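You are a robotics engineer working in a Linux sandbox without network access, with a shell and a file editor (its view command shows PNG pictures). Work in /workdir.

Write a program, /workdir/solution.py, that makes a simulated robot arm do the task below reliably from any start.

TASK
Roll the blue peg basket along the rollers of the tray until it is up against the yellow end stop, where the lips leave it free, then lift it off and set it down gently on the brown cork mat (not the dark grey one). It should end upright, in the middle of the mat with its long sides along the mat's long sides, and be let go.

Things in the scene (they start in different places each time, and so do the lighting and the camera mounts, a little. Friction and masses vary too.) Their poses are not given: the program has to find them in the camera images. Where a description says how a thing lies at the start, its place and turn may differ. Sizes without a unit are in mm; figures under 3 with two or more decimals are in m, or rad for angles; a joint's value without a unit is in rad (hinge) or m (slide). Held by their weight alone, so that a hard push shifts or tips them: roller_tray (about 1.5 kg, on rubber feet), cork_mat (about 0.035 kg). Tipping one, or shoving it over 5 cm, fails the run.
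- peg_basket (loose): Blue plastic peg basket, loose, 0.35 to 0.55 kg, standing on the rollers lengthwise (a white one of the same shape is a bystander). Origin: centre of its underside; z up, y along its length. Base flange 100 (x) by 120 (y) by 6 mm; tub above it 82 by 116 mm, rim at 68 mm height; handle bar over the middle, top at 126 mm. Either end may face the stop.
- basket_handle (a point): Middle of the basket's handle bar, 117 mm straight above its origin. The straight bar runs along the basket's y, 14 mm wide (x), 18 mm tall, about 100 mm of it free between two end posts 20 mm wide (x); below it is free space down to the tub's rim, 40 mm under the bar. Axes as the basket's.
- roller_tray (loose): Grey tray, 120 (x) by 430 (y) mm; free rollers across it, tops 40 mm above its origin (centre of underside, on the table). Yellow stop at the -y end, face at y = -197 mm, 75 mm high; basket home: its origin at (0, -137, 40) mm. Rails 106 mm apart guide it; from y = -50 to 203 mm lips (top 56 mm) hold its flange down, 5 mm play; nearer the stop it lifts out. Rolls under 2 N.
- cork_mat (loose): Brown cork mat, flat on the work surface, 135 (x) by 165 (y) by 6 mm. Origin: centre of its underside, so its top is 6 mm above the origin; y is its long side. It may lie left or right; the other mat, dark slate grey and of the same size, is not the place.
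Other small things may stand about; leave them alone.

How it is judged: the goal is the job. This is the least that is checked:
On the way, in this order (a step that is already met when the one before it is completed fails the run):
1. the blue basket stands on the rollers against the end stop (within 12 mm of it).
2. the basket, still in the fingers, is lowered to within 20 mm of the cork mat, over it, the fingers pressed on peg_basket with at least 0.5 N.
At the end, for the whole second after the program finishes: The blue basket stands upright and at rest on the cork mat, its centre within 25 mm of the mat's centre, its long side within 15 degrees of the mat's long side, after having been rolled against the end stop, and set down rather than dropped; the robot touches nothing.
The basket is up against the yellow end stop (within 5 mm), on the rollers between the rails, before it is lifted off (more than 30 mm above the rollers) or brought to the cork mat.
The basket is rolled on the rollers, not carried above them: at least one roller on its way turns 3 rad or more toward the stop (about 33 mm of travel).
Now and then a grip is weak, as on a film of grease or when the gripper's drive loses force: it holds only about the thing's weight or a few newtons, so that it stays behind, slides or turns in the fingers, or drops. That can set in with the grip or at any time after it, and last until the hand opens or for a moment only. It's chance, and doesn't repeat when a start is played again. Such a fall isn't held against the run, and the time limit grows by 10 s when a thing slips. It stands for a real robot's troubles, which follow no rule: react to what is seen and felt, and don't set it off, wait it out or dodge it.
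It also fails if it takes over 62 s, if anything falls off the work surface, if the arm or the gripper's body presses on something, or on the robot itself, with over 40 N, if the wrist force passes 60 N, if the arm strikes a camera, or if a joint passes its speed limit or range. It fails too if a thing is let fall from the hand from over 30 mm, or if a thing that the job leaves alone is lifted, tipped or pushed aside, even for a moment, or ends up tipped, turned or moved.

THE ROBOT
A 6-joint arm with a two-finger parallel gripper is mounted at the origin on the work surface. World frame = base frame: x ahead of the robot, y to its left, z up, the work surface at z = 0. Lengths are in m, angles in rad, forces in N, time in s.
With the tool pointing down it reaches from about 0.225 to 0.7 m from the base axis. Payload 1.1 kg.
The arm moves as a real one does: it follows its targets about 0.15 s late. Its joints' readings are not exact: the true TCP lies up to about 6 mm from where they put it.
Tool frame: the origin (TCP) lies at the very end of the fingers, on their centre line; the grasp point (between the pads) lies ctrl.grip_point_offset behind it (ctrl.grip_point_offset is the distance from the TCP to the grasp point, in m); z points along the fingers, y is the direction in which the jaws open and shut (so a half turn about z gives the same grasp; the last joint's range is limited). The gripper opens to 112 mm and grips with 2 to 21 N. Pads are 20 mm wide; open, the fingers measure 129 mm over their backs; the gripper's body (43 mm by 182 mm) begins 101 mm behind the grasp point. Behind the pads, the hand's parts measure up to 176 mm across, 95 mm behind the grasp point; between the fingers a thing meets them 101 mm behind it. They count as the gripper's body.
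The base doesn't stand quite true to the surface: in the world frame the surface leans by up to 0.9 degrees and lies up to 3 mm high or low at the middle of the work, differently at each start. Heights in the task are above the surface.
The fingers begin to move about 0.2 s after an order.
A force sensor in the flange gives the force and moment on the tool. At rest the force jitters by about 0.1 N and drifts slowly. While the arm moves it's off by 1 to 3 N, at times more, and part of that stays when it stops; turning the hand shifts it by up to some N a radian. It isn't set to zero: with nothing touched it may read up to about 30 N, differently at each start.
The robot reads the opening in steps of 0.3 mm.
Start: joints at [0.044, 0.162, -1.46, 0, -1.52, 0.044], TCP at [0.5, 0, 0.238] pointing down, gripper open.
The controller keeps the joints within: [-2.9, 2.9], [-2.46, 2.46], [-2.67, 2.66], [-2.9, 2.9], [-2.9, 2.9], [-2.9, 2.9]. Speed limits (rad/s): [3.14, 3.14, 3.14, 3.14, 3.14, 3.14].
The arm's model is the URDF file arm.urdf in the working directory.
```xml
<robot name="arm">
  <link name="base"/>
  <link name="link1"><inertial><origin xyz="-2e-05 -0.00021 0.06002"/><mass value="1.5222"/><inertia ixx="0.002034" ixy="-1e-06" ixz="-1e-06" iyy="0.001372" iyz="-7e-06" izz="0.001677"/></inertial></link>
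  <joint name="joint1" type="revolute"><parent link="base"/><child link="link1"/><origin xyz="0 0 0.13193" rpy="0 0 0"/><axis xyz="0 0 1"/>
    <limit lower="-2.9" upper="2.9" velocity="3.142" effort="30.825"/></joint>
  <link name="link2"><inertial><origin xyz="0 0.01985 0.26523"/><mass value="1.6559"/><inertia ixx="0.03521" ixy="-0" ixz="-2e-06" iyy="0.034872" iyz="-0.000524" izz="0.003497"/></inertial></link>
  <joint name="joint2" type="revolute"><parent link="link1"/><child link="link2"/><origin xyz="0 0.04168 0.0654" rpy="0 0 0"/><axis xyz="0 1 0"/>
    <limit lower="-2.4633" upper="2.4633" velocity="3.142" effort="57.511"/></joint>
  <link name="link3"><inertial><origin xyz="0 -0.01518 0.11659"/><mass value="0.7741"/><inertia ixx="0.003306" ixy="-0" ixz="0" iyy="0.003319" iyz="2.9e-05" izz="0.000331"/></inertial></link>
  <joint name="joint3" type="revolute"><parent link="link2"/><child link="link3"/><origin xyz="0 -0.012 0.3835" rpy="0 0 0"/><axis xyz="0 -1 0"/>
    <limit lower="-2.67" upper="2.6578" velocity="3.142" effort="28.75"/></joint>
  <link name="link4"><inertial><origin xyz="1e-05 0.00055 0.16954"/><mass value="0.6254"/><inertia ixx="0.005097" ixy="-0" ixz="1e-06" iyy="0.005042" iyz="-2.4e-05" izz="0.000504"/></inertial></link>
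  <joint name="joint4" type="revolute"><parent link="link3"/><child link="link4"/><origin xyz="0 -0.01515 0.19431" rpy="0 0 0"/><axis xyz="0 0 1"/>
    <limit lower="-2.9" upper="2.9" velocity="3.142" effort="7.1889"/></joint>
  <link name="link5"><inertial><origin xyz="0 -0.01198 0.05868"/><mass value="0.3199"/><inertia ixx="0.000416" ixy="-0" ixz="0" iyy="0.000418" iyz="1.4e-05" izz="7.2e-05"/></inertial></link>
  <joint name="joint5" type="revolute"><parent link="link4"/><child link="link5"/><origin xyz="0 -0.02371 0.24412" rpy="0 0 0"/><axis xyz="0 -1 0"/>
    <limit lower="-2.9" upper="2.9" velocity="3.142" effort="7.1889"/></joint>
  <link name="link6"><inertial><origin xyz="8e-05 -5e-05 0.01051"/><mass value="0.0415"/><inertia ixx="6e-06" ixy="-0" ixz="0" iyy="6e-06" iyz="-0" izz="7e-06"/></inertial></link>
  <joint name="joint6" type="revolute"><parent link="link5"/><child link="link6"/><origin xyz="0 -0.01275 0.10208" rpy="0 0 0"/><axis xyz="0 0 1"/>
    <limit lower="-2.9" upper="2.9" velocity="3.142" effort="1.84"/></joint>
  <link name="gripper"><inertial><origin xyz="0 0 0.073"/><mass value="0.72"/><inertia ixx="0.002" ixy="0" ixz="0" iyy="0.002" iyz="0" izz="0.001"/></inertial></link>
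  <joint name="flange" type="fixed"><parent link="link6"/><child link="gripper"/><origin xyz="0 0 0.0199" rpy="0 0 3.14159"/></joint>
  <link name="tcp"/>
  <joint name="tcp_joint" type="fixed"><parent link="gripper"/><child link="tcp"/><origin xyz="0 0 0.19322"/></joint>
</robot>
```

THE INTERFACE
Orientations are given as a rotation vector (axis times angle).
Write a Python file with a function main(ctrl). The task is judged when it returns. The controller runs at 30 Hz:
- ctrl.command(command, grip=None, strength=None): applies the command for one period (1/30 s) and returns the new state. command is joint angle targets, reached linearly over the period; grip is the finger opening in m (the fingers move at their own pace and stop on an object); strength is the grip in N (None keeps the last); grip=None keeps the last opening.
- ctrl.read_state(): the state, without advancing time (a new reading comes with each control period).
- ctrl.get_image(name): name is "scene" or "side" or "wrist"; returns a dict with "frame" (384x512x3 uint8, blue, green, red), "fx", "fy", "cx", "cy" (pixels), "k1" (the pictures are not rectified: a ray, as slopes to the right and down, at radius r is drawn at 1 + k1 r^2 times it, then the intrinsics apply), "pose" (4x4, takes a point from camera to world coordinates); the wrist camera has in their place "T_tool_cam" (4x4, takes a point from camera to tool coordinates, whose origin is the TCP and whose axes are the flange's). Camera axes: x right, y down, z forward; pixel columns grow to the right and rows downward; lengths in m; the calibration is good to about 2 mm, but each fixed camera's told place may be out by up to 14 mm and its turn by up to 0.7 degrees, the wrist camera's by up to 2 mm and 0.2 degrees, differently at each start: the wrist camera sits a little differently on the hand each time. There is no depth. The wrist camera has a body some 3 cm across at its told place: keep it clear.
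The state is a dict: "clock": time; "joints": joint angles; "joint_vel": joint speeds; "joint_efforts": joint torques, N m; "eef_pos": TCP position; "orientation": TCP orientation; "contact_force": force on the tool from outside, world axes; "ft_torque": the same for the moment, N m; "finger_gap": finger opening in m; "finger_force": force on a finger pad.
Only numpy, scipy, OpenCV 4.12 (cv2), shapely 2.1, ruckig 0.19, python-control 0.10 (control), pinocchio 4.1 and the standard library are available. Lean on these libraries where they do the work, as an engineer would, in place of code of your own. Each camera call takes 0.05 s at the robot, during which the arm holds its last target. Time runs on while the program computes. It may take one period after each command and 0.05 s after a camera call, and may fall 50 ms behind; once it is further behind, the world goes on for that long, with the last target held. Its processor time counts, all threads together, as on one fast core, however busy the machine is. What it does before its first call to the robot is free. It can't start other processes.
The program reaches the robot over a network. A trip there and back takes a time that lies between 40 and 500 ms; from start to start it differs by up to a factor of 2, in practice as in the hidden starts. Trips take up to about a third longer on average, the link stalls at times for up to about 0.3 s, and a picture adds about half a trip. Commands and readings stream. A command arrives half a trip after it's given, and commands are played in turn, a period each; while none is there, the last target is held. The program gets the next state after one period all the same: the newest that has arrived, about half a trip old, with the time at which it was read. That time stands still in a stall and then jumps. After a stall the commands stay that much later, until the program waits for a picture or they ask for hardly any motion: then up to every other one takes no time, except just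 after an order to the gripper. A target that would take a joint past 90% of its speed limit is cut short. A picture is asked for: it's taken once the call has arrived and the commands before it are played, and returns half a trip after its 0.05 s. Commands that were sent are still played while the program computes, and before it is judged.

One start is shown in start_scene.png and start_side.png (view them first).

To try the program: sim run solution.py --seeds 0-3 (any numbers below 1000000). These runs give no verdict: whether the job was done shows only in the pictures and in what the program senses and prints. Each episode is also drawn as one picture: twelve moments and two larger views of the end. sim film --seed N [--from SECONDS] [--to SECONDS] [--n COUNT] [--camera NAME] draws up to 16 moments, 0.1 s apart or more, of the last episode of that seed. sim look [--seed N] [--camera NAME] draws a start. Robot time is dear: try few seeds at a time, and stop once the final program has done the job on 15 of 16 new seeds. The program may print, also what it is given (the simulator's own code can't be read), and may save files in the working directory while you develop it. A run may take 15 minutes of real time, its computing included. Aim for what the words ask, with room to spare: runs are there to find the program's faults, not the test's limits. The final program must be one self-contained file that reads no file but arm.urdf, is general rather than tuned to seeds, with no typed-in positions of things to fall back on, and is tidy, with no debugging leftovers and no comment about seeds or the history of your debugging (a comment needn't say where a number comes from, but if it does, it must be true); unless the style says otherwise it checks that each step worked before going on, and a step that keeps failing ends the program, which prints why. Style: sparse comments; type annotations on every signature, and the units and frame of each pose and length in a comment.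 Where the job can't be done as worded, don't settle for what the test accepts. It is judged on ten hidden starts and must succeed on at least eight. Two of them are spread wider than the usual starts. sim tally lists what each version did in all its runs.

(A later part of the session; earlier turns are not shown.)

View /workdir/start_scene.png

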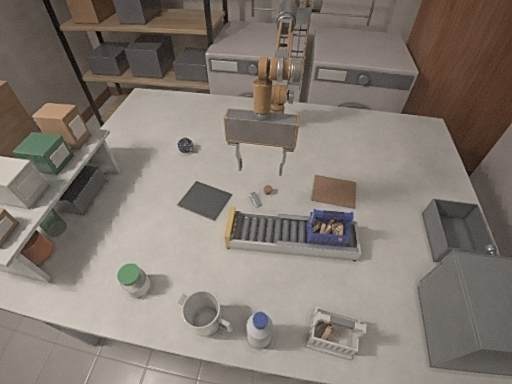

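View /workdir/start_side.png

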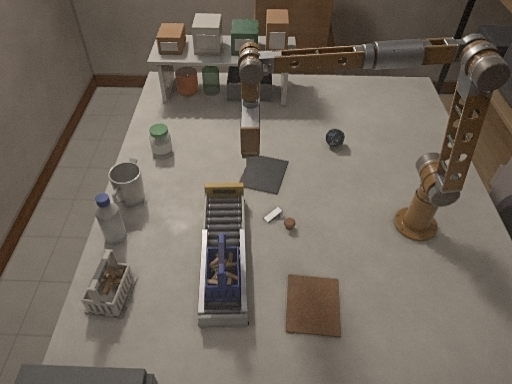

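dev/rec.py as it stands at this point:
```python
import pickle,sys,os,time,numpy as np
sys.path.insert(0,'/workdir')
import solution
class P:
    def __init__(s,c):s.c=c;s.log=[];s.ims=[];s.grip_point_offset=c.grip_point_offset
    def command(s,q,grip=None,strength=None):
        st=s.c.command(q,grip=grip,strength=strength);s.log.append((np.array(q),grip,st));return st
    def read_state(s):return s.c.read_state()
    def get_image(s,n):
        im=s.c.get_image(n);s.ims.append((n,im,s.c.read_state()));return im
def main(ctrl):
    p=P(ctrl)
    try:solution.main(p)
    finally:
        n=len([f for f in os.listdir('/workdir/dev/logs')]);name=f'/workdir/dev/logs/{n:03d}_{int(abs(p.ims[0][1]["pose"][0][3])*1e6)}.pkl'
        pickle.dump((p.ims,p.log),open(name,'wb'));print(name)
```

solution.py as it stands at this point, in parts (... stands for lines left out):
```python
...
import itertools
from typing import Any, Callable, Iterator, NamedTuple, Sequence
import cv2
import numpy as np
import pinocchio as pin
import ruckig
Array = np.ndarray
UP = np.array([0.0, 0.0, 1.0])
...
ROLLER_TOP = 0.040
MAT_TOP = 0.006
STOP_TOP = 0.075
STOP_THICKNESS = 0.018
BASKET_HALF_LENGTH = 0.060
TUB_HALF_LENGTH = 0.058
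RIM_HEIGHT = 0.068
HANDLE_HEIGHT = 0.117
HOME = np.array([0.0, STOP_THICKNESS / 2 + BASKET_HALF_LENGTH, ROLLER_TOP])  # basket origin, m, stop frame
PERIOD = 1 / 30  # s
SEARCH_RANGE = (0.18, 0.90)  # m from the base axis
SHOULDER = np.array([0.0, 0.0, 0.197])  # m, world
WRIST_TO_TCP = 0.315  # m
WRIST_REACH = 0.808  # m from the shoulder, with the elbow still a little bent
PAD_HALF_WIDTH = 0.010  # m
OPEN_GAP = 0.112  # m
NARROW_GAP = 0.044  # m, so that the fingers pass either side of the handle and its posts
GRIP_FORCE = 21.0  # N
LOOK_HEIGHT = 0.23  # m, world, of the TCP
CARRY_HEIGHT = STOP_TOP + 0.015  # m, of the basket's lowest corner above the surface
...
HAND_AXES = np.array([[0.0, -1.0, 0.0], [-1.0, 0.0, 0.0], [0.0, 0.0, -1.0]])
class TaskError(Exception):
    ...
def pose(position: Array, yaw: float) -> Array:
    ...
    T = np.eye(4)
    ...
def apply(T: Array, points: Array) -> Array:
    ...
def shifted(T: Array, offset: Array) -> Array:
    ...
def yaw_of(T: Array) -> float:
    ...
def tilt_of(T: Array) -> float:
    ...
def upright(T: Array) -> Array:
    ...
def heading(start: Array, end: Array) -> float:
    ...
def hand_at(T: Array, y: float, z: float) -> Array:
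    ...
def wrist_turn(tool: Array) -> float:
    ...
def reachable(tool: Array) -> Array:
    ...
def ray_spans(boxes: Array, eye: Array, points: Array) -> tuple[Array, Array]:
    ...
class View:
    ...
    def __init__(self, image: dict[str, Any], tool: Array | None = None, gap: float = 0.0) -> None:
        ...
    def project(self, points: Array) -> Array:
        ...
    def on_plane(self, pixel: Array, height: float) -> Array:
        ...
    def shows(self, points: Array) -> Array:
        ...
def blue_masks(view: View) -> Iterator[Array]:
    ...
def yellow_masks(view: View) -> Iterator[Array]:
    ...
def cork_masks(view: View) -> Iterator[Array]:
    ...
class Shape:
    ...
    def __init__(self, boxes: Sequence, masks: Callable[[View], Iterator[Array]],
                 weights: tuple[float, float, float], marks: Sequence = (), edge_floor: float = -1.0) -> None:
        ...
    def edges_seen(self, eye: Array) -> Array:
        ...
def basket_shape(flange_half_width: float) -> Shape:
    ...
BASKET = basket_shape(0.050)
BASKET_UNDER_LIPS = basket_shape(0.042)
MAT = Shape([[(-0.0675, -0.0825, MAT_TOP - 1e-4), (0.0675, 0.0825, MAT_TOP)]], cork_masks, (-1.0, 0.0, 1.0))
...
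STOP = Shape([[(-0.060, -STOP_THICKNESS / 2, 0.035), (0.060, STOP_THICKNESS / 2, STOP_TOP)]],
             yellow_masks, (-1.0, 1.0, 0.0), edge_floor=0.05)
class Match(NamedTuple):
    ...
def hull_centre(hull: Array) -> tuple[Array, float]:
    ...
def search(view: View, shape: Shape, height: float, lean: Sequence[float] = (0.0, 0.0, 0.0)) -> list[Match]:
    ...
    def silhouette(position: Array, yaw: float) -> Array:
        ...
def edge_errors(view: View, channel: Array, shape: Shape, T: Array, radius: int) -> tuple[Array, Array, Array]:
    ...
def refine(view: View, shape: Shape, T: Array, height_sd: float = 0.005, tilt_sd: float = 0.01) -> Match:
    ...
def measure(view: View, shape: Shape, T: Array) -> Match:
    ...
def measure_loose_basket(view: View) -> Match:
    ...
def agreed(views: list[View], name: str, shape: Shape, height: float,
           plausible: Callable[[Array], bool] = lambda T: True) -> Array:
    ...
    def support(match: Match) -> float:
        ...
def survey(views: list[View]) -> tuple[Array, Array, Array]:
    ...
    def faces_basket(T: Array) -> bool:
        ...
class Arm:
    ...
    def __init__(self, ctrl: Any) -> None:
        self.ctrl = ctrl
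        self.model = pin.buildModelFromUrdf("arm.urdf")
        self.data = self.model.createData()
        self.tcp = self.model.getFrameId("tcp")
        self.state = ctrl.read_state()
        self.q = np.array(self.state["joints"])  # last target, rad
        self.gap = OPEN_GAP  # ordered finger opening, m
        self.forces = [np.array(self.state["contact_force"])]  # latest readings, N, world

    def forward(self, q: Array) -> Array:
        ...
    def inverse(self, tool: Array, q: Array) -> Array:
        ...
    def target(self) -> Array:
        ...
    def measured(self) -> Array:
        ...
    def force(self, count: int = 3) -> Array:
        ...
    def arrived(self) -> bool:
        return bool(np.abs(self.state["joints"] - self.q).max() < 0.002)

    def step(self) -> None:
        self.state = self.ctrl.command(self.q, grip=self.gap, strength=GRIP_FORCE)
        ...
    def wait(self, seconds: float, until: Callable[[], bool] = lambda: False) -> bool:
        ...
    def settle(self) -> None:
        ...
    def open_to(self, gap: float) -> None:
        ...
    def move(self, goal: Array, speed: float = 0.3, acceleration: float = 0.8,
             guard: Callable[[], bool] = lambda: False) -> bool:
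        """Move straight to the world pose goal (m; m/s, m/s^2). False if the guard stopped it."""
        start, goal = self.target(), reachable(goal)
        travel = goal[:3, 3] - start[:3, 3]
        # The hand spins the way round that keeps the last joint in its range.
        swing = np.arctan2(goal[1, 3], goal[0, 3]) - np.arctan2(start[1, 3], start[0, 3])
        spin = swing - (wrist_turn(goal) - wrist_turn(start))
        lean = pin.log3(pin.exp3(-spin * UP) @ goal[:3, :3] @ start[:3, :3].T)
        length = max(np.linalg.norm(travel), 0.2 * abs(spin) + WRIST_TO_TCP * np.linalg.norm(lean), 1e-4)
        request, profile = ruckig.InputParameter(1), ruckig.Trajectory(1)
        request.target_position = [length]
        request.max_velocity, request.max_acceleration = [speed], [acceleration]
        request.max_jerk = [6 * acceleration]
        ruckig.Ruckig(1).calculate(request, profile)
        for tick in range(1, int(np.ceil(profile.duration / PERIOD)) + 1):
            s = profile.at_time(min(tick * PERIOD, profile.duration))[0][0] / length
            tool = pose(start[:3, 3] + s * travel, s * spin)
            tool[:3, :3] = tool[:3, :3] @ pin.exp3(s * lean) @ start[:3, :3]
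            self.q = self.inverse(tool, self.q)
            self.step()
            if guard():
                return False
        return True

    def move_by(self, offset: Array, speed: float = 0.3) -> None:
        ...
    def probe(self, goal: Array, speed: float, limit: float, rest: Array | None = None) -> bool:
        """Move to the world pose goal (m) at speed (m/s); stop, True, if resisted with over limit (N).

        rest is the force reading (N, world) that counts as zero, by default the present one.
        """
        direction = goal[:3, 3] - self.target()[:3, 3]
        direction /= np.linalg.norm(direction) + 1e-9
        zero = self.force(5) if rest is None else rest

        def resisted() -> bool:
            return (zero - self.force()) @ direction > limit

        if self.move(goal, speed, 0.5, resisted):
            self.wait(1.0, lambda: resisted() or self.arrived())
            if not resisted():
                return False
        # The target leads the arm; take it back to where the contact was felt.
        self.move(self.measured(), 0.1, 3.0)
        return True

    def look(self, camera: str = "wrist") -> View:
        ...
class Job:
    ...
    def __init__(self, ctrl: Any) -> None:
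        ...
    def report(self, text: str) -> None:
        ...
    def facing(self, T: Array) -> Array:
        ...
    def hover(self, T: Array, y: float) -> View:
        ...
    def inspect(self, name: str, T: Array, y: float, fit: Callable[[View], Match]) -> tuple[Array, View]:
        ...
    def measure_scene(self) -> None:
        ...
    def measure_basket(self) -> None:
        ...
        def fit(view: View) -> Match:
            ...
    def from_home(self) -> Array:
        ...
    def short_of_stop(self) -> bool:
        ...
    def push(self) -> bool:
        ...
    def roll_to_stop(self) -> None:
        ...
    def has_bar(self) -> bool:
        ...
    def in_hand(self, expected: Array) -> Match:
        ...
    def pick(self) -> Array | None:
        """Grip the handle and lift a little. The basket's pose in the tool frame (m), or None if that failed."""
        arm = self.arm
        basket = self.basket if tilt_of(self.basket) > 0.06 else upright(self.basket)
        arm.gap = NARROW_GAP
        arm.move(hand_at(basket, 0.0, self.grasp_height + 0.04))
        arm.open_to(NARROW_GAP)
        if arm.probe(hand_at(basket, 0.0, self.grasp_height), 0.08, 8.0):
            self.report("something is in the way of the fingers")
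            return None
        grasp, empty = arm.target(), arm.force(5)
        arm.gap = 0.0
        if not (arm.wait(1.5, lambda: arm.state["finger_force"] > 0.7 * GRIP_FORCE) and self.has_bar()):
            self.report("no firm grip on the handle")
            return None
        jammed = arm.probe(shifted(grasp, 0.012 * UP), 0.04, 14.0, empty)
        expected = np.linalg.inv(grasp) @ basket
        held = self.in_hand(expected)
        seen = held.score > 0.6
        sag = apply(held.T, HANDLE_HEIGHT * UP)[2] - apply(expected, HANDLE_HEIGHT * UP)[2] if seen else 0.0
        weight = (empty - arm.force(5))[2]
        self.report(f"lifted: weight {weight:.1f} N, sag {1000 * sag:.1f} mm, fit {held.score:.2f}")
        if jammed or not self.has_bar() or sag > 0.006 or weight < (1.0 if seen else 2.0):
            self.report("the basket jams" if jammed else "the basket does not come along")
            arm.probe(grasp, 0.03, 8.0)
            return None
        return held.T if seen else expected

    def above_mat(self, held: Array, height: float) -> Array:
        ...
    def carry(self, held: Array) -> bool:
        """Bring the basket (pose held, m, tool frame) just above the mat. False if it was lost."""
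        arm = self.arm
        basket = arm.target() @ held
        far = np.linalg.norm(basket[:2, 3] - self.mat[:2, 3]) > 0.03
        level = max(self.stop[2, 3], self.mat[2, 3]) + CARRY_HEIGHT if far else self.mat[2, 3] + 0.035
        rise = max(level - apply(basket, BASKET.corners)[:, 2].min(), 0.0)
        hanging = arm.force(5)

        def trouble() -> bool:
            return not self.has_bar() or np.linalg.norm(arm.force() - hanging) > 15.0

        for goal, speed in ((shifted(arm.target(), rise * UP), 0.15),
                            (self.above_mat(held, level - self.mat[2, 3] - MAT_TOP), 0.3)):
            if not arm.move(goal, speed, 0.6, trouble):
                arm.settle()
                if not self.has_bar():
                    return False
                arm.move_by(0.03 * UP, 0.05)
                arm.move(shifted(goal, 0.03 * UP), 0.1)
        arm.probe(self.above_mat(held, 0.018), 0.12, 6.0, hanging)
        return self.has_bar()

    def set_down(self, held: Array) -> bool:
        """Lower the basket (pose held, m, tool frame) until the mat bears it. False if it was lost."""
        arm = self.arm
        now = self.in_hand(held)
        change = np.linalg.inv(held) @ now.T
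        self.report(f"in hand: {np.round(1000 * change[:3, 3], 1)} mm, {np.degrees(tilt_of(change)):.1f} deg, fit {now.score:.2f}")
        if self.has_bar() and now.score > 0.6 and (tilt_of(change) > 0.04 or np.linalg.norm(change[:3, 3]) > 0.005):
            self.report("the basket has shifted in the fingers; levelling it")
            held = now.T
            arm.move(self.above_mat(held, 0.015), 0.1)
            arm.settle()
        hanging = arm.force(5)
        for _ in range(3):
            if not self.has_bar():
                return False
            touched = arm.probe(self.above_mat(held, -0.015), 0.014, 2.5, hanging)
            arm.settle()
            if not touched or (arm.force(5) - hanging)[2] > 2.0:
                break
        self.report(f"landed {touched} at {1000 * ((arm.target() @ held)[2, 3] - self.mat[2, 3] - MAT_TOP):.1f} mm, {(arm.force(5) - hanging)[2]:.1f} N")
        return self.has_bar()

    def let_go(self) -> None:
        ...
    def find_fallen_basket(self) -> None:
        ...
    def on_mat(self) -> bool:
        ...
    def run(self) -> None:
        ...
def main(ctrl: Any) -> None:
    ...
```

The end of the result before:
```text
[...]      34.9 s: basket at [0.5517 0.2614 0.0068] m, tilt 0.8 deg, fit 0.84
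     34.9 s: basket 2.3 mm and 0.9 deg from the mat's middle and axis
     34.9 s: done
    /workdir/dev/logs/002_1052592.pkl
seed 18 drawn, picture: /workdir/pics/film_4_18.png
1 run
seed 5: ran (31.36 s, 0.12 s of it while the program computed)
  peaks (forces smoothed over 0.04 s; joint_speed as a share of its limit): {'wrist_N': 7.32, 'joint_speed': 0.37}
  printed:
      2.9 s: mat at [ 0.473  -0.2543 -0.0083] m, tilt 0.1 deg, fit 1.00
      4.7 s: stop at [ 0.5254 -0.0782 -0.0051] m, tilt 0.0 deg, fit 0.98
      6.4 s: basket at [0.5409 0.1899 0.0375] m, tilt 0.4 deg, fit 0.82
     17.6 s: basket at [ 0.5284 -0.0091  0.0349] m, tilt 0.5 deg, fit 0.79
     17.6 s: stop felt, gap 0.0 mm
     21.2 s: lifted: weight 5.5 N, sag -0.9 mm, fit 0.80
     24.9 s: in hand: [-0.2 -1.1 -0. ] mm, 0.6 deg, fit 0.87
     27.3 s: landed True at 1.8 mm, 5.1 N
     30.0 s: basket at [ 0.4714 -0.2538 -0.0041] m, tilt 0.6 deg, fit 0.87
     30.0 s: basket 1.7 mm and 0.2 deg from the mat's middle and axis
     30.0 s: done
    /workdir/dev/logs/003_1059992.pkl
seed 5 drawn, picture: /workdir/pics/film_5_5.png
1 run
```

```bash
cd /workdir; python3 dev/plot.py 2
```

View /workdir/dev/a.png

View /workdir/pics/film_3_37.png

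```bash
cd /workdir; sim film --seed 37 --from 8 --to 25 --n 12 --camera side
```

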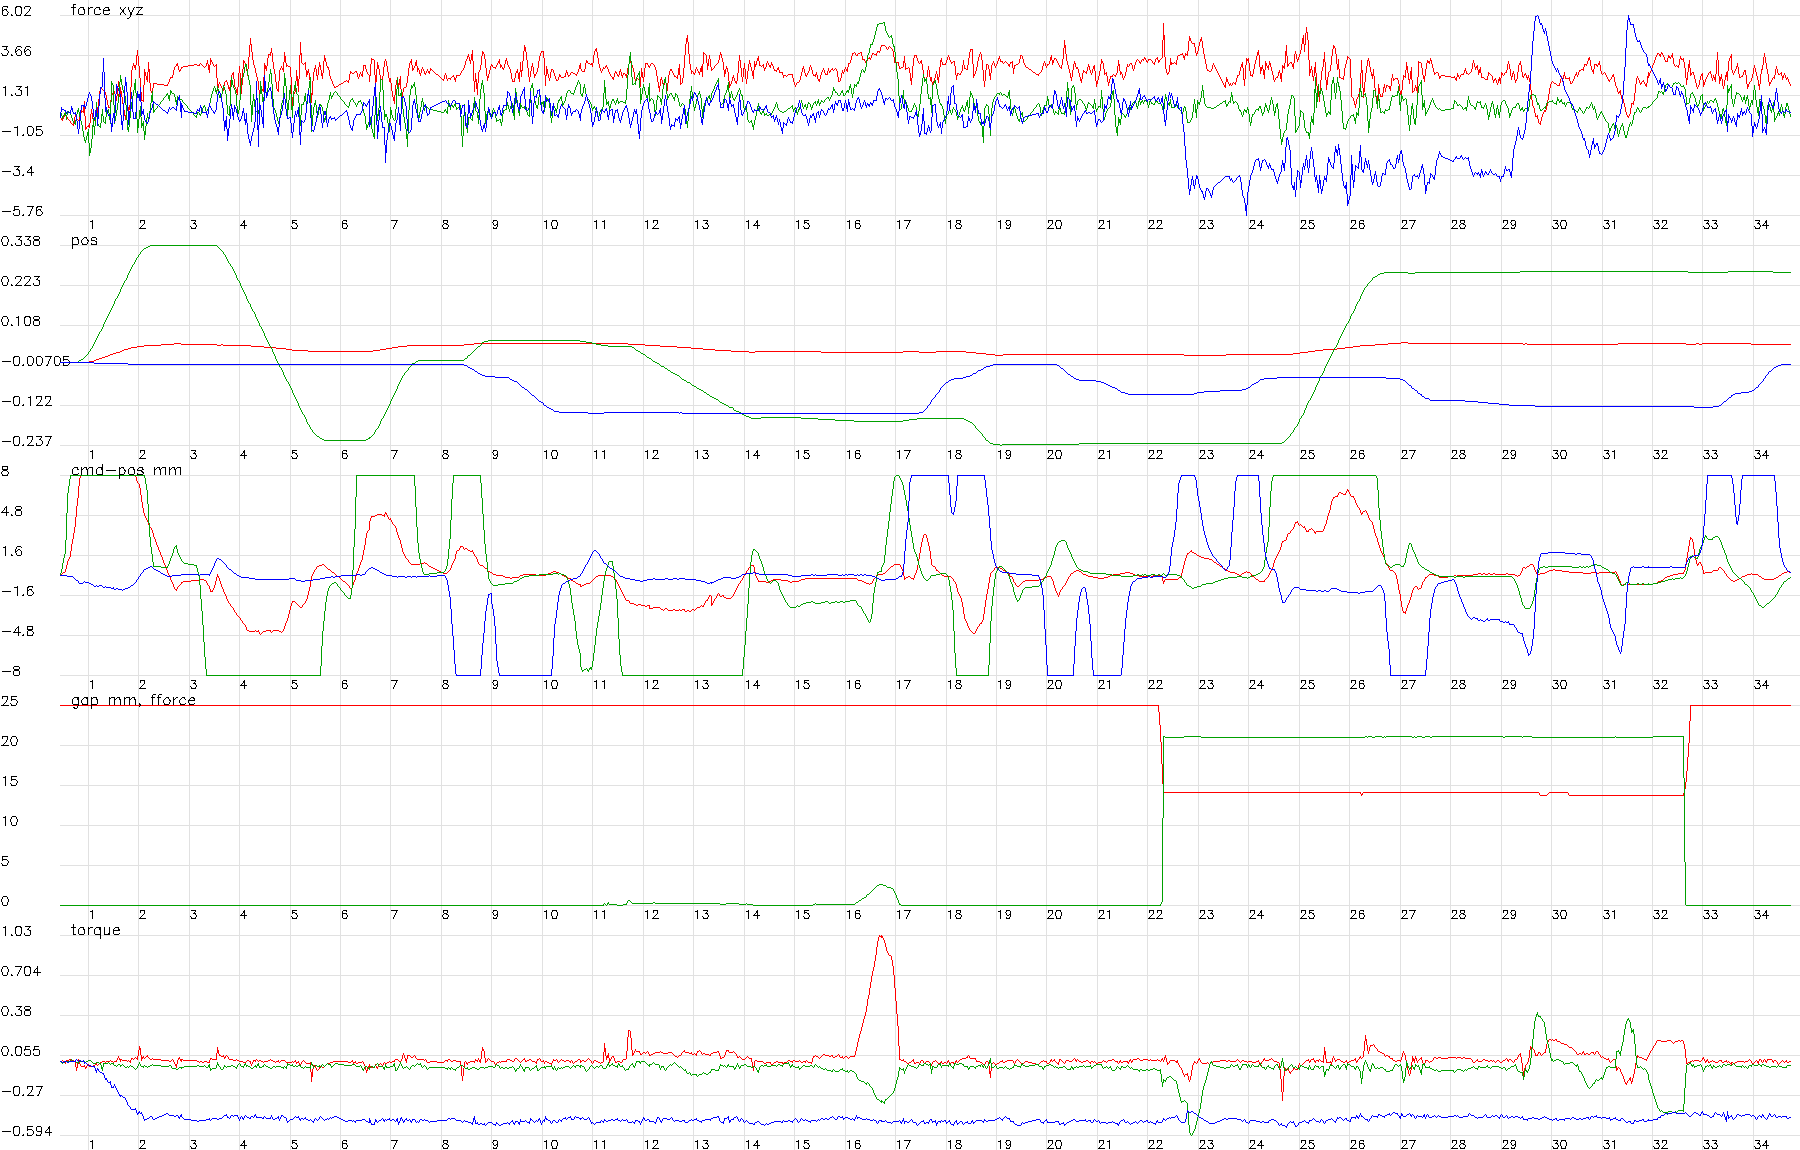

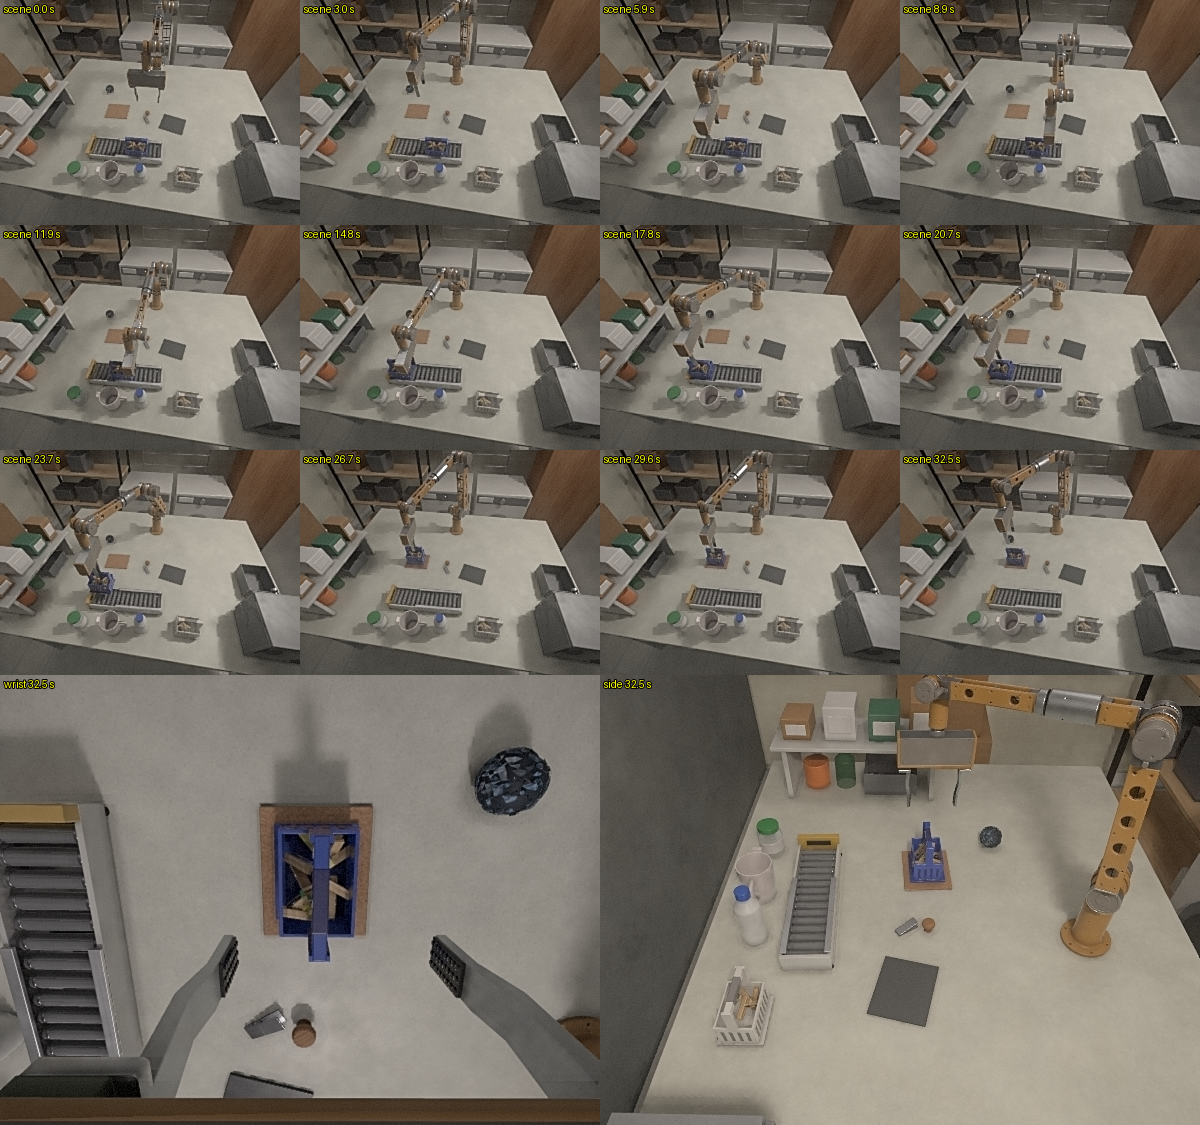

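```text
picture: /workdir/pics/part_0_37.png
```

```bash
cd /workdir; python3 - <<'E'
s=open('solution.py').read()
s=s.replace("""        # The target leads the arm; take it back to where the contact was felt.
        self.move(self.measured(), 0.1, 3.0)""","""        # The target leads the arm; take it back to just past where the contact was felt.
        self.move(shifted(self.measured(), 0.0012 * direction), 0.1, 3.0)""")
s=s.replace("""        hanging = arm.force(5)

        def trouble""","""        route = [(shifted(arm.target(), rise * UP), 0.15),
                 (self.above_mat(held, level - self.mat[2, 3] - MAT_TOP), 0.3)]
        # Cross the tray's edge squarely: a basket that falls astride it would tip over.
        here, there = (apply(np.linalg.inv(self.stop), T[:3, 3]) for T in (basket, self.mat))
        if abs(here[0]) < 0.06 and abs(there[0]) > 0.11 and there[1] - here[1] > 0.1:
            aside = np.clip(there[0], -0.125, 0.125) - here[0]
            route.insert(1, (shifted(route[0][0], aside * self.stop[:3, 0]), 0.3))
        hanging = arm.force(5)

        def trouble""")
s=s.replace("""        for goal, speed in ((shifted(arm.target(), rise * UP), 0.15),
                            (self.above_mat(held, level - self.mat[2, 3] - MAT_TOP), 0.3)):
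            if not arm.move(goal, speed, 0.6, trouble):""","""        for goal, speed in route:
            if not arm.move(goal, speed, 0.8, trouble):""")
open('solution.py','w').write(s)
E
sim run dev/rec.py --seeds 100-105
```

```text
seed 100: ran (33.54 s, 0.12 s of it while the program computed)
  peaks (forces smoothed over 0.04 s; joint_speed as a share of its limit): {'wrist_N': 6.07, 'joint_speed': 0.36}
  printed:
      2.7 s: mat at [ 0.4649 -0.2431 -0.004 ] m, tilt 0.0 deg, fit 1.00
      5.4 s: stop at [ 0.653  -0.1811 -0.0011] m, tilt 0.0 deg, fit 1.00
      7.6 s: basket at [0.6882 0.1079 0.0352] m, tilt 0.4 deg, fit 0.82
     19.3 s: basket at [ 0.6616 -0.1123  0.0338] m, tilt 0.8 deg, fit 0.78
     19.3 s: stop felt, gap 0.1 mm
     23.5 s: lifted: weight 3.9 N, sag -1.6 mm, fit 0.87
     27.1 s: in hand: [ 0.3 -1.7  0.4] mm, 0.8 deg, fit 0.88
     29.4 s: landed True at 0.8 mm, 8.5 N
     32.1 s: basket at [ 0.4653 -0.2444  0.0022] m, tilt 0.6 deg, fit 0.86
     32.1 s: basket 2.0 mm and 0.2 deg from the mat's middle and axis
     32.1 s: done
    /workdir/dev/logs/007_1091424.pkl
seed 101: ran (34.05 s, 0.12 s of it while the program computed)
  peaks (forces smoothed over 0.04 s; joint_speed as a share of its limit): {'wrist_N': 11.69, 'joint_speed': 0.47}
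  printed:
      2.5 s: mat at [ 0.4668 -0.0694 -0.0063] m, tilt 0.1 deg, fit 1.00
      5.1 s: stop at [ 0.7065 -0.3045 -0.0017] m, tilt 0.0 deg, fit 1.00
      7.6 s: basket at [0.701  0.0212 0.0391] m, tilt 0.6 deg, fit 0.78
     19.8 s: basket at [ 0.7043 -0.2351  0.0377] m, tilt 0.3 deg, fit 0.77
     19.8 s: stop felt, gap 1.3 mm
     23.5 s: lifted: weight 4.6 N, sag -2.4 mm, fit 0.87
     27.9 s: in hand: [ 0.2 -1.6  0.3] mm, 0.7 deg, fit 0.88
     29.9 s: landed True at 1.3 mm, 14.1 N
     32.6 s: basket at [ 0.468  -0.0709  0.0014] m, tilt 0.7 deg, fit 0.84
     32.6 s: basket 2.1 mm and 0.1 deg from the mat's middle and axis
     32.6 s: done
    /workdir/dev/logs/005_1073498.pkl
seed 102: ran (34.05 s, 0.12 s of it while the program computed)
  peaks (forces smoothed over 0.04 s; joint_speed as a share of its limit): {'wrist_N': 7.6, 'joint_speed': 0.63}
  printed:
      2.7 s: mat at [ 0.4077  0.1707 -0.0072] m, tilt 0.0 deg, fit 1.00
      5.5 s: stop at [ 0.5898 -0.1739 -0.004 ] m, tilt 0.1 deg, fit 0.81
      7.6 s: basket at [0.6062 0.1022 0.0352] m, tilt 0.1 deg, fit 0.83
     18.9 s: basket at [ 0.5945 -0.1043  0.0324] m, tilt 0.6 deg, fit 0.80
     18.9 s: stop felt, gap 0.6 mm
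     22.7 s: lifted: weight 4.0 N, sag -1.0 mm, fit 0.86
     27.7 s: in hand: [-0.  -1.4  0.1] mm, 0.6 deg, fit 0.85
     30.0 s: landed True at 2.3 mm, 7.6 N
     32.7 s: basket at [0.4082 0.1696 0.0012] m, tilt 0.1 deg, fit 0.84
     32.7 s: basket 1.1 mm and 0.0 deg from the mat's middle and axis
     32.7 s: done
    /workdir/dev/logs/006_1076856.pkl
seed 103: ran (35.08 s, 0.12 s of it while the program computed)
  peaks (forces smoothed over 0.04 s; joint_speed as a share of its limit): {'wrist_N': 7.4, 'joint_speed': 0.6}
  printed:
      3.1 s: mat at [ 0.4436  0.2808 -0.0069] m, tilt 0.0 deg, fit 1.00
      6.8 s: stop at [ 0.5718 -0.3568 -0.0037] m, tilt 0.0 deg, fit 0.96
      8.5 s: basket at [ 0.5532 -0.1222  0.0357] m, tilt 0.2 deg, fit 0.83
     19.9 s: basket at [ 0.5662 -0.2879  0.0334] m, tilt 0.3 deg, fit 0.81
     19.9 s: stop felt, gap 0.1 mm
     23.8 s: lifted: weight 5.8 N, sag -1.7 mm, fit 0.85
     29.0 s: in hand: [ 0.2 -0.9 -0.1] mm, 0.5 deg, fit 0.84
     30.9 s: landed True at 0.6 mm, 10.8 N
     33.7 s: basket at [ 0.4447  0.2814 -0.    ] m, tilt 0.4 deg, fit 0.84
     33.7 s: basket 1.6 mm and 0.2 deg from the mat's middle and axis
     33.7 s: done
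    /workdir/dev/logs/004_1040340.pkl
seed 104: ran (36.5 s, 0.12 s of it while the program computed)
  peaks (forces smoothed over 0.04 s; joint_speed as a share of its limit): {'wrist_N': 6.46, 'joint_speed': 0.46}
  printed:
      2.7 s: mat at [ 0.4276 -0.0798 -0.0057] m, tilt 0.1 deg, fit 1.00
      5.5 s: stop at [ 0.6285 -0.2837 -0.0046] m, tilt 0.1 deg, fit 1.00
      7.5 s: basket at [0.6588 0.024  0.0361] m, tilt 0.3 deg, fit 0.85
     19.5 s: basket at [ 0.6341 -0.2137  0.0328] m, tilt 1.1 deg, fit 0.79
     19.5 s: stop felt, gap 0.7 mm
     23.4 s: lifted: weight 5.2 N, sag -1.9 mm, fit 0.86
     27.7 s: in hand: [ 0.3 -0.6  0.1] mm, 0.2 deg, fit 0.86
     30.8 s: landed True at 3.0 mm, 8.8 N
     35.1 s: basket at [ 0.4277 -0.0805  0.0017] m, tilt 0.9 deg, fit 0.86
     35.1 s: basket 1.0 mm and 0.2 deg from the mat's middle and axis
     35.1 s: done
    /workdir/dev/logs/009_1083465.pkl
seed 105: ran (33.75 s, 0.11 s of it while the program computed)
  peaks (forces smoothed over 0.04 s; joint_speed as a share of its limit): {'wrist_N': 6.64, 'joint_speed': 0.53}
  printed:
      2.8 s: mat at [ 0.5182  0.0458 -0.0022] m, tilt 0.0 deg, fit 1.00
      5.2 s: stop at [ 0.692  -0.1452 -0.0024] m, tilt 0.0 deg, fit 1.00
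      6.9 s: basket at [0.693  0.1024 0.0381] m, tilt 0.5 deg, fit 0.86
     17.6 s: basket at [ 0.6922 -0.0764  0.0381] m, tilt 0.4 deg, fit 0.83
     17.6 s: stop felt, gap 0.3 mm
     23.6 s: lifted: weight 3.9 N, sag -0.5 mm, fit 0.82
     27.8 s: in hand: [-0.1 -2.1 -0. ] mm, 1.0 deg, fit 0.84
     29.6 s: landed True at 1.6 mm, 8.1 N
     32.4 s: basket at [0.5185 0.0433 0.0052] m, tilt 0.5 deg, fit 0.82
     32.4 s: basket 2.5 mm and 0.1 deg from the mat's middle and axis
     32.4 s: done
    /workdir/dev/logs/008_1057637.pkl
seed 100 drawn, picture: /workdir/pics/film_11_100.png
seed 101 drawn, picture: /workdir/pics/film_11_101.png
seed 102 drawn, picture: /workdir/pics/film_11_102.png
seed 103 drawn, picture: /workdir/pics/film_11_103.png
seed 104 drawn, picture: /workdir/pics/film_11_104.png
seed 105 drawn, picture: /workdir/pics/film_11_105.png
6 run
```

```bash
cd /workdir; python3 dev/plot.py 8 17 31; cp dev/a.png dev/c.png; python3 dev/plot.py 9 26 36
```

View /workdir/dev/c.png

View /workdir/dev/a.png

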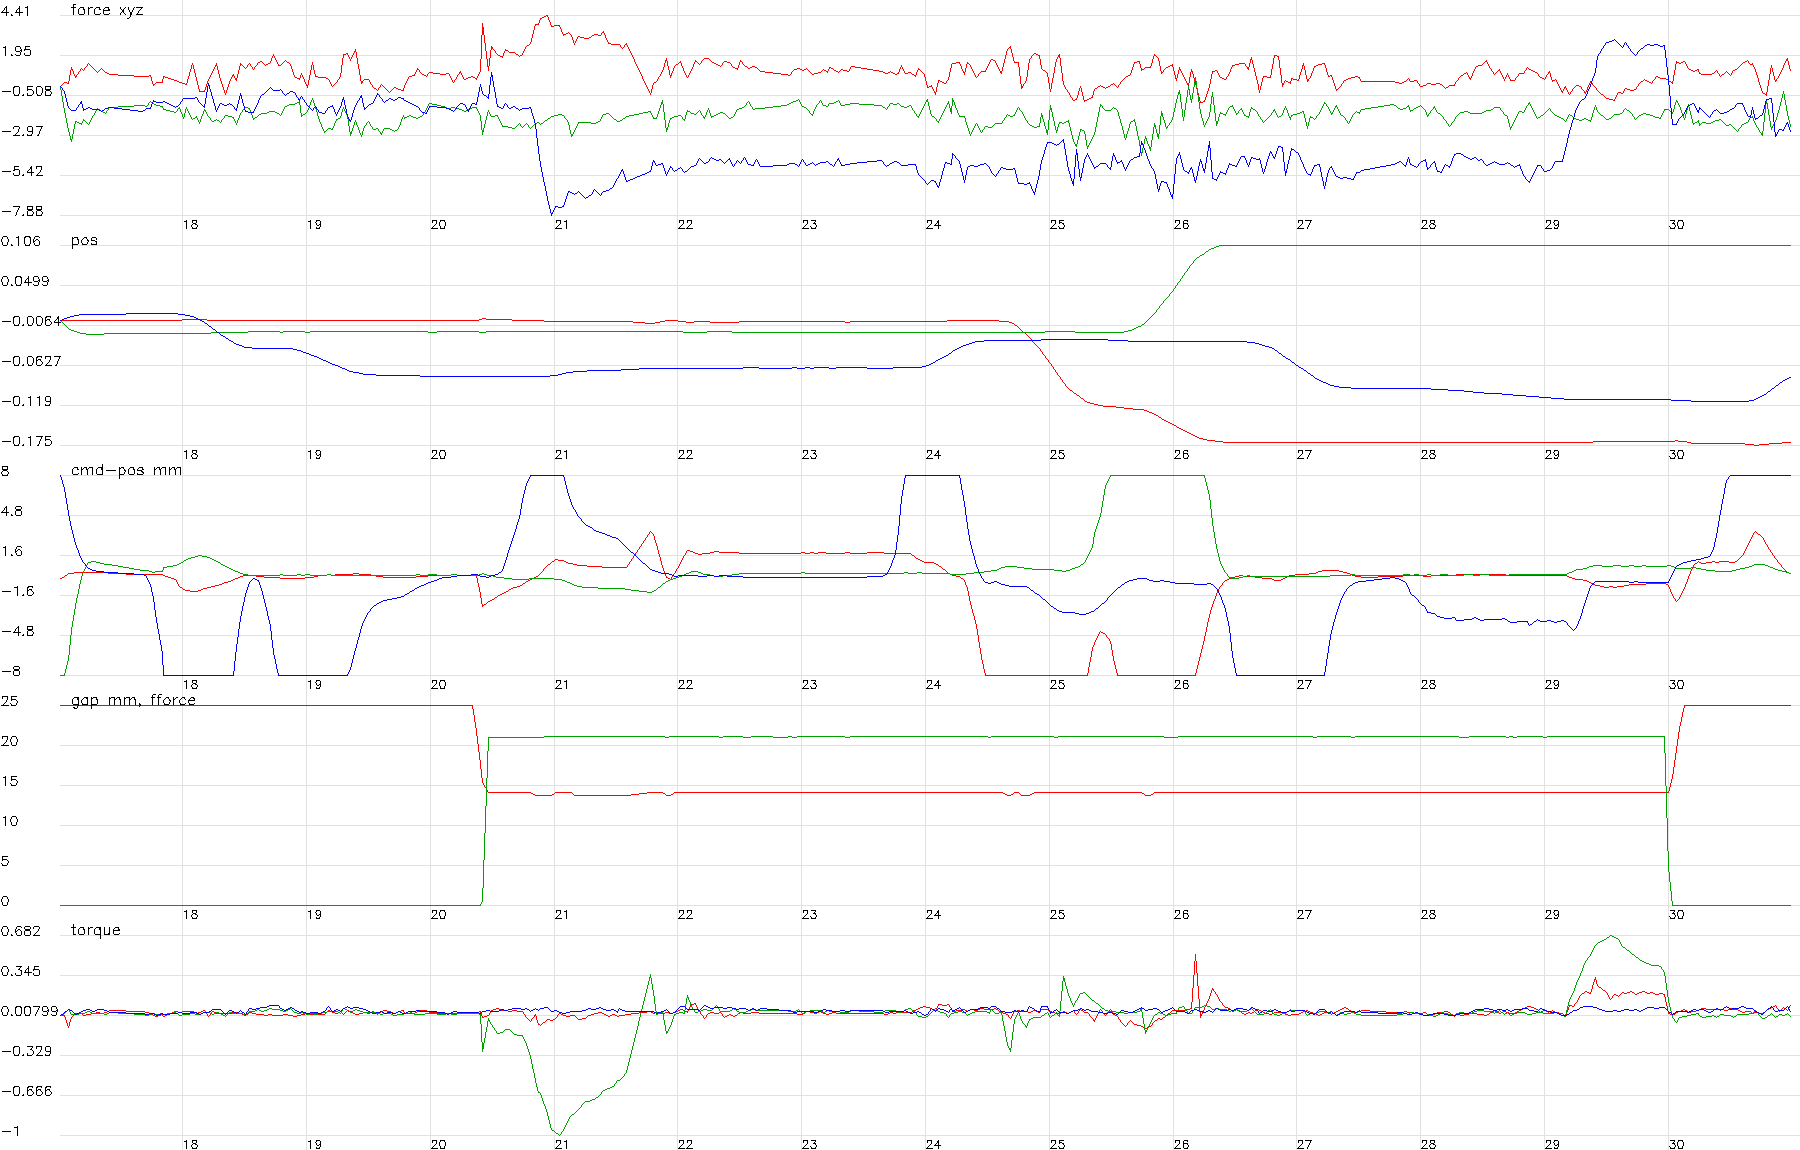

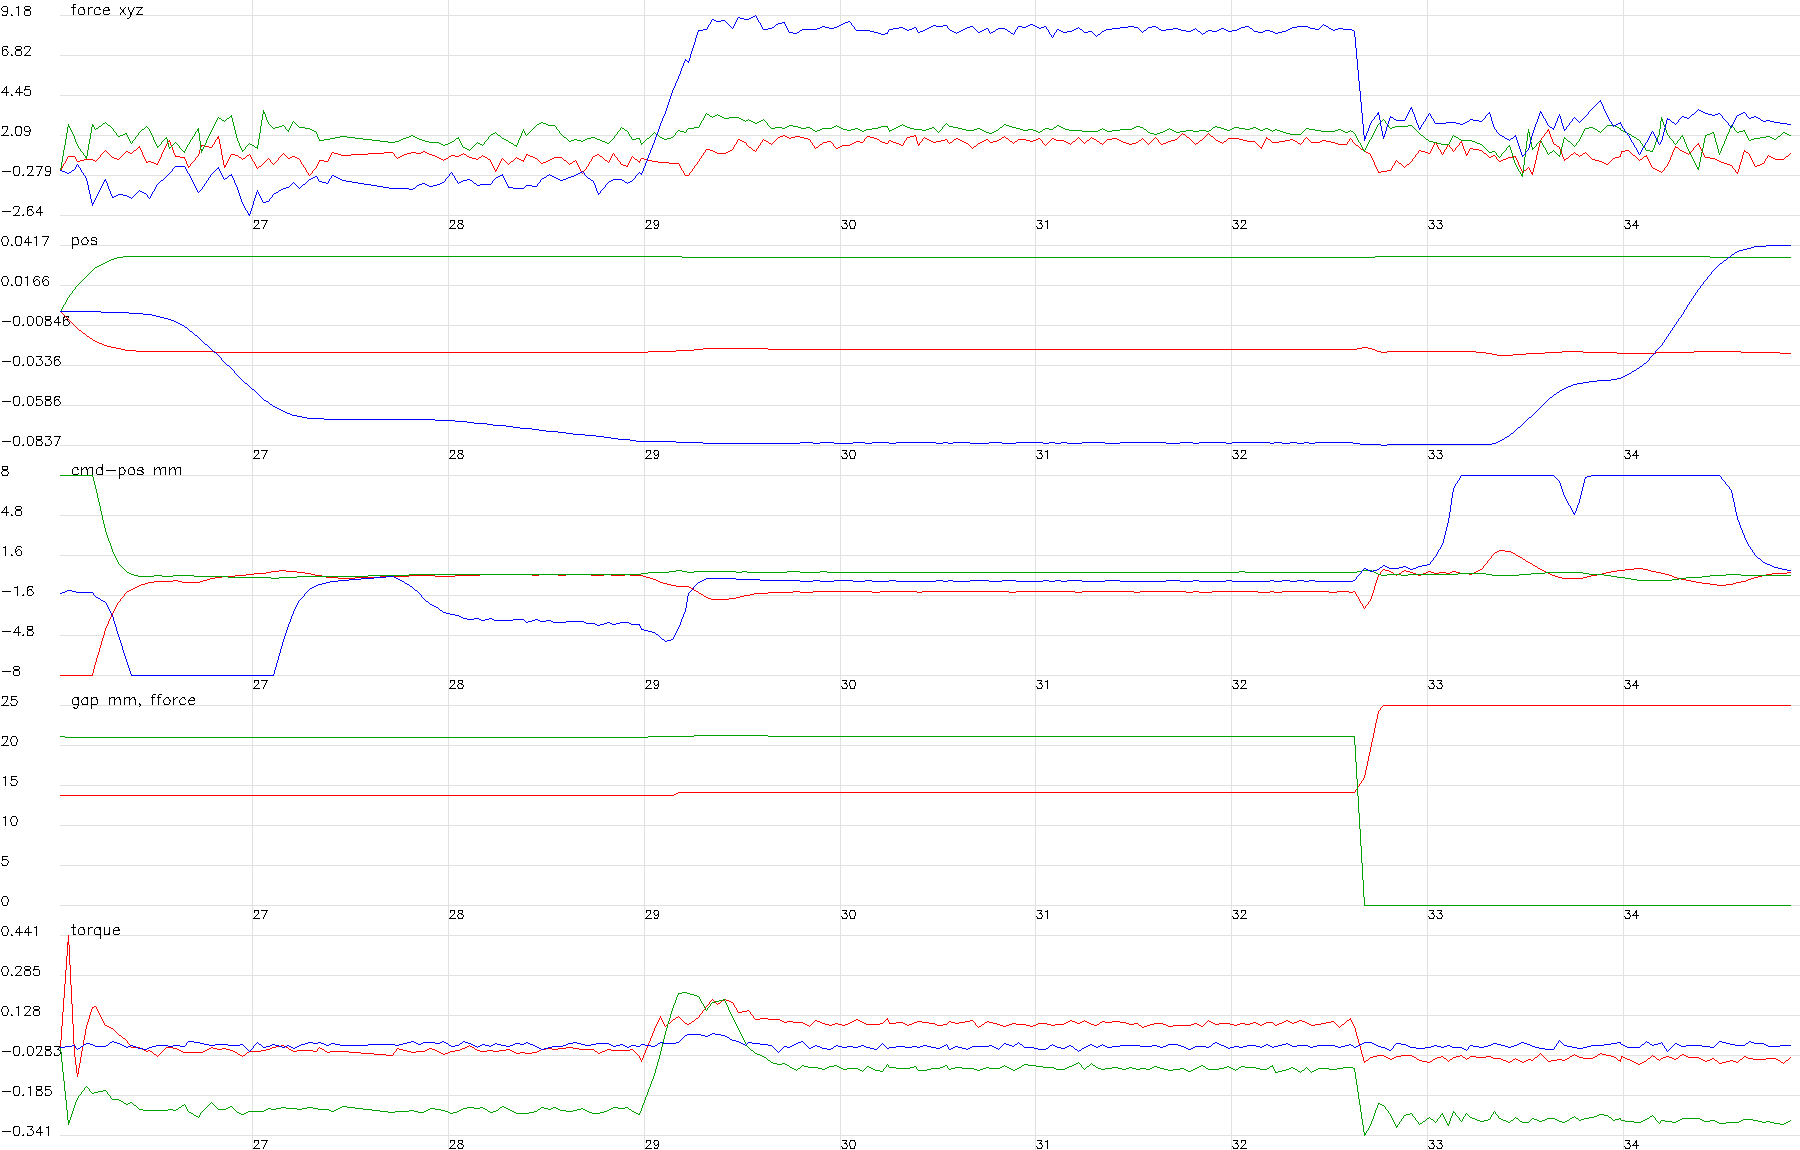

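```bash
cd /workdir; python3 - <<'E'
s=open('solution.py').read()
s=s.replace("""        self.gap = OPEN_GAP  # ordered""","""        self.idle = 0.0  # s since the target last changed
        self.gap = OPEN_GAP  # ordered""")
s=s.replace("""        return bool(np.abs(self.state["joints"] - self.q).max() < 0.002)

    def step(self) -> None:
""","""        \"\"\"Whether the joints are at their targets, or as near as friction and contact let them get.\"\"\"
        return bool(np.abs(self.state["joints"] - self.q).max() < (0.002 if self.idle < 0.7 else 0.015))

    def step(self) -> None:
        self.idle += PERIOD
""")
s=s.replace("""            self.q = self.inverse(tool, self.q)
""","""            self.q, self.idle = self.inverse(tool, self.q), 0.0
""")
s=s.replace("0.0012 * direction","0.0008 * direction").replace("-0.015), 0.014, 2.5","-0.015), 0.012, 2.5")
s=s.replace("""        basket = self.basket if tilt_of(self.basket) > 0.06 else upright(self.basket)
""","""        basket = self.basket
        if tilt_of(basket) < 0.06:
            basket = pose(apply(basket, HANDLE_HEIGHT * UP) - HANDLE_HEIGHT * UP, yaw_of(basket))
""")
open('solution.py','w').write(s)
E
cat > dev/fault.py <<'E'
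import sys;sys.path.insert(0,'/workdir/dev')
import rec,numpy as np
def make(trigger,mode):
    class P(rec.P):
        p0=None;on=False;done=False;n=0
        def command(s,q,grip=None,strength=None):
            st=s.c.read_state()
            if s.p0 is None and st['finger_force']>15:s.p0=np.array(st['eef_pos'])
            if s.p0 is not None and not s.done and not s.on and trigger(np.array(st['eef_pos'])-s.p0):s.on=True;print('FAULT',st['clock'])
            if s.on:
                s.n+=1
                if grip>0.02:s.on=False;s.done=True
                elif mode=='drop':
                    if s.n<7:grip=0.022
                else:strength=mode
            st=super().command(q,grip,strength)
            return st
    rec.P=P
    return rec.main
E
echo "import sys;sys.path.insert(0,'/workdir/dev');import fault,numpy as np
main=fault.make(lambda d:True,2.0)" > dev/f_stay.py
echo "import sys;sys.path.insert(0,'/workdir/dev');import fault,numpy as np
main=fault.make(lambda d:np.hypot(*d[:2])>.11,'drop')" > dev/f_table.py
echo "import sys;sys.path.insert(0,'/workdir/dev');import fault,numpy as np
main=fault.make(lambda d:d[2]>.045,'drop')" > dev/f_edge.py
sim run dev/f_stay.py --seeds 110 & sim run dev/f_table.py --seeds 102 & sim run dev/f_edge.py --seeds 111 & wait
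```

```text
seed 110: ran (40.34 s, 0.12 s of it while the program computed)
  peaks (forces smoothed over 0.04 s; joint_speed as a share of its limit): {'wrist_N': 13.65, 'joint_speed': 0.32}
  printed:
      3.0 s: mat at [ 0.3972 -0.2604 -0.0053] m, tilt 0.1 deg, fit 1.00
      4.7 s: stop at [ 0.5707 -0.2106 -0.0032] m, tilt 0.0 deg, fit 1.00
      6.5 s: basket at [0.5732 0.1113 0.0406] m, tilt 0.4 deg, fit 0.77
     18.5 s: basket at [ 0.5714 -0.1406  0.0389] m, tilt 0.6 deg, fit 0.77
     18.5 s: stop felt, gap 0.3 mm
    FAULT 21.05
     22.4 s: lifted: weight 5.4 N, sag 10.9 mm, fit 0.83
     22.4 s: the basket does not come along
     26.5 s: basket at [ 0.5713 -0.1398  0.039 ] m, tilt 0.5 deg, fit 0.83
     30.7 s: lifted: weight 4.9 N, sag -0.8 mm, fit 0.86
     34.0 s: in hand: [-0.   0.1 -0.4] mm, 0.1 deg, fit 0.86
     36.2 s: landed True at 1.8 mm, 13.0 N
     38.9 s: basket at [ 0.3969 -0.2609  0.0024] m, tilt 0.5 deg, fit 0.82
     38.9 s: basket 0.8 mm and 0.1 deg from the mat's middle and axis
     38.9 s: done
    /workdir/dev/logs/010_1032032.pkl
seed 110 drawn, picture: /workdir/pics/film_13_110.png
1 run
seed 102: ran (43.75 s, 0.12 s of it while the program computed)
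  peaks (forces smoothed over 0.04 s; joint_speed as a share of its limit): {'wrist_N': 5.71, 'joint_speed': 0.63}
  printed:
      2.7 s: mat at [ 0.4077  0.1707 -0.0072] m, tilt 0.0 deg, fit 1.00
      5.5 s: stop at [ 0.5898 -0.1739 -0.004 ] m, tilt 0.1 deg, fit 0.81
      7.6 s: basket at [0.6062 0.1022 0.0352] m, tilt 0.1 deg, fit 0.83
     18.7 s: basket at [ 0.5945 -0.1049  0.0327] m, tilt 0.6 deg, fit 0.80
     18.7 s: stop felt, gap 0.6 mm
     22.3 s: lifted: weight 4.4 N, sag -0.8 mm, fit 0.87
    FAULT 23.975
     25.2 s: the basket slipped from the fingers
     29.9 s: basket at [ 0.4732 -0.1019 -0.0045] m, tilt 1.0 deg, fit 0.73
     33.8 s: lifted: weight 3.7 N, sag -1.9 mm, fit 0.91
     37.7 s: in hand: [ 0.1 -0.2 -0.1] mm, 0.2 deg, fit 0.91
     39.7 s: landed True at 2.9 mm, 8.9 N
     42.3 s: basket at [0.4083 0.1706 0.0009] m, tilt 0.0 deg, fit 0.85
     42.3 s: basket 0.6 mm and 0.1 deg from the mat's middle and axis
     42.3 s: done
    /workdir/dev/logs/011_1076856.pkl
seed 102 drawn, picture: /workdir/pics/film_12_102.png
1 run
seed 111: ran (42.35 s, 0.48 s of it while the program computed)
  peaks (forces smoothed over 0.04 s; joint_speed as a share of its limit): {'wrist_N': 7.41, 'joint_speed': 0.34}
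  printed:
      2.6 s: mat at [ 4.141e-01 -2.799e-01 -4.000e-04] m, tilt 0.1 deg, fit 1.00
      4.6 s: stop at [ 5.784e-01 -3.167e-01 -5.000e-04] m, tilt 0.0 deg, fit 1.00
      6.6 s: basket at [ 0.5715 -0.079   0.0405] m, tilt 0.6 deg, fit 0.84
     17.4 s: basket at [ 0.5757 -0.2455  0.0381] m, tilt 0.7 deg, fit 0.75
     17.4 s: stop felt, gap 2.1 mm
     21.5 s: lifted: weight 5.3 N, sag -2.6 mm, fit 0.79
    FAULT 22.2417
     23.6 s: the basket slipped from the fingers
     28.5 s: basket at [ 0.5661 -0.2462  0.0463] m, tilt 6.1 deg, fit 0.79
     32.5 s: lifted: weight 5.9 N, sag -0.6 mm, fit 0.78
     35.7 s: in hand: [-0.5 -0.1 -0.3] mm, 0.4 deg, fit 0.88
     38.3 s: landed True at 2.0 mm, 8.8 N
     41.0 s: basket at [ 0.4145 -0.2814  0.0068] m, tilt 0.9 deg, fit 0.84
     41.0 s: basket 1.6 mm and 0.1 deg from the mat's middle and axis
     41.0 s: done
    /workdir/dev/logs/012_1056994.pkl
seed 111 drawn, picture: /workdir/pics/film_14_111.png
1 run
```

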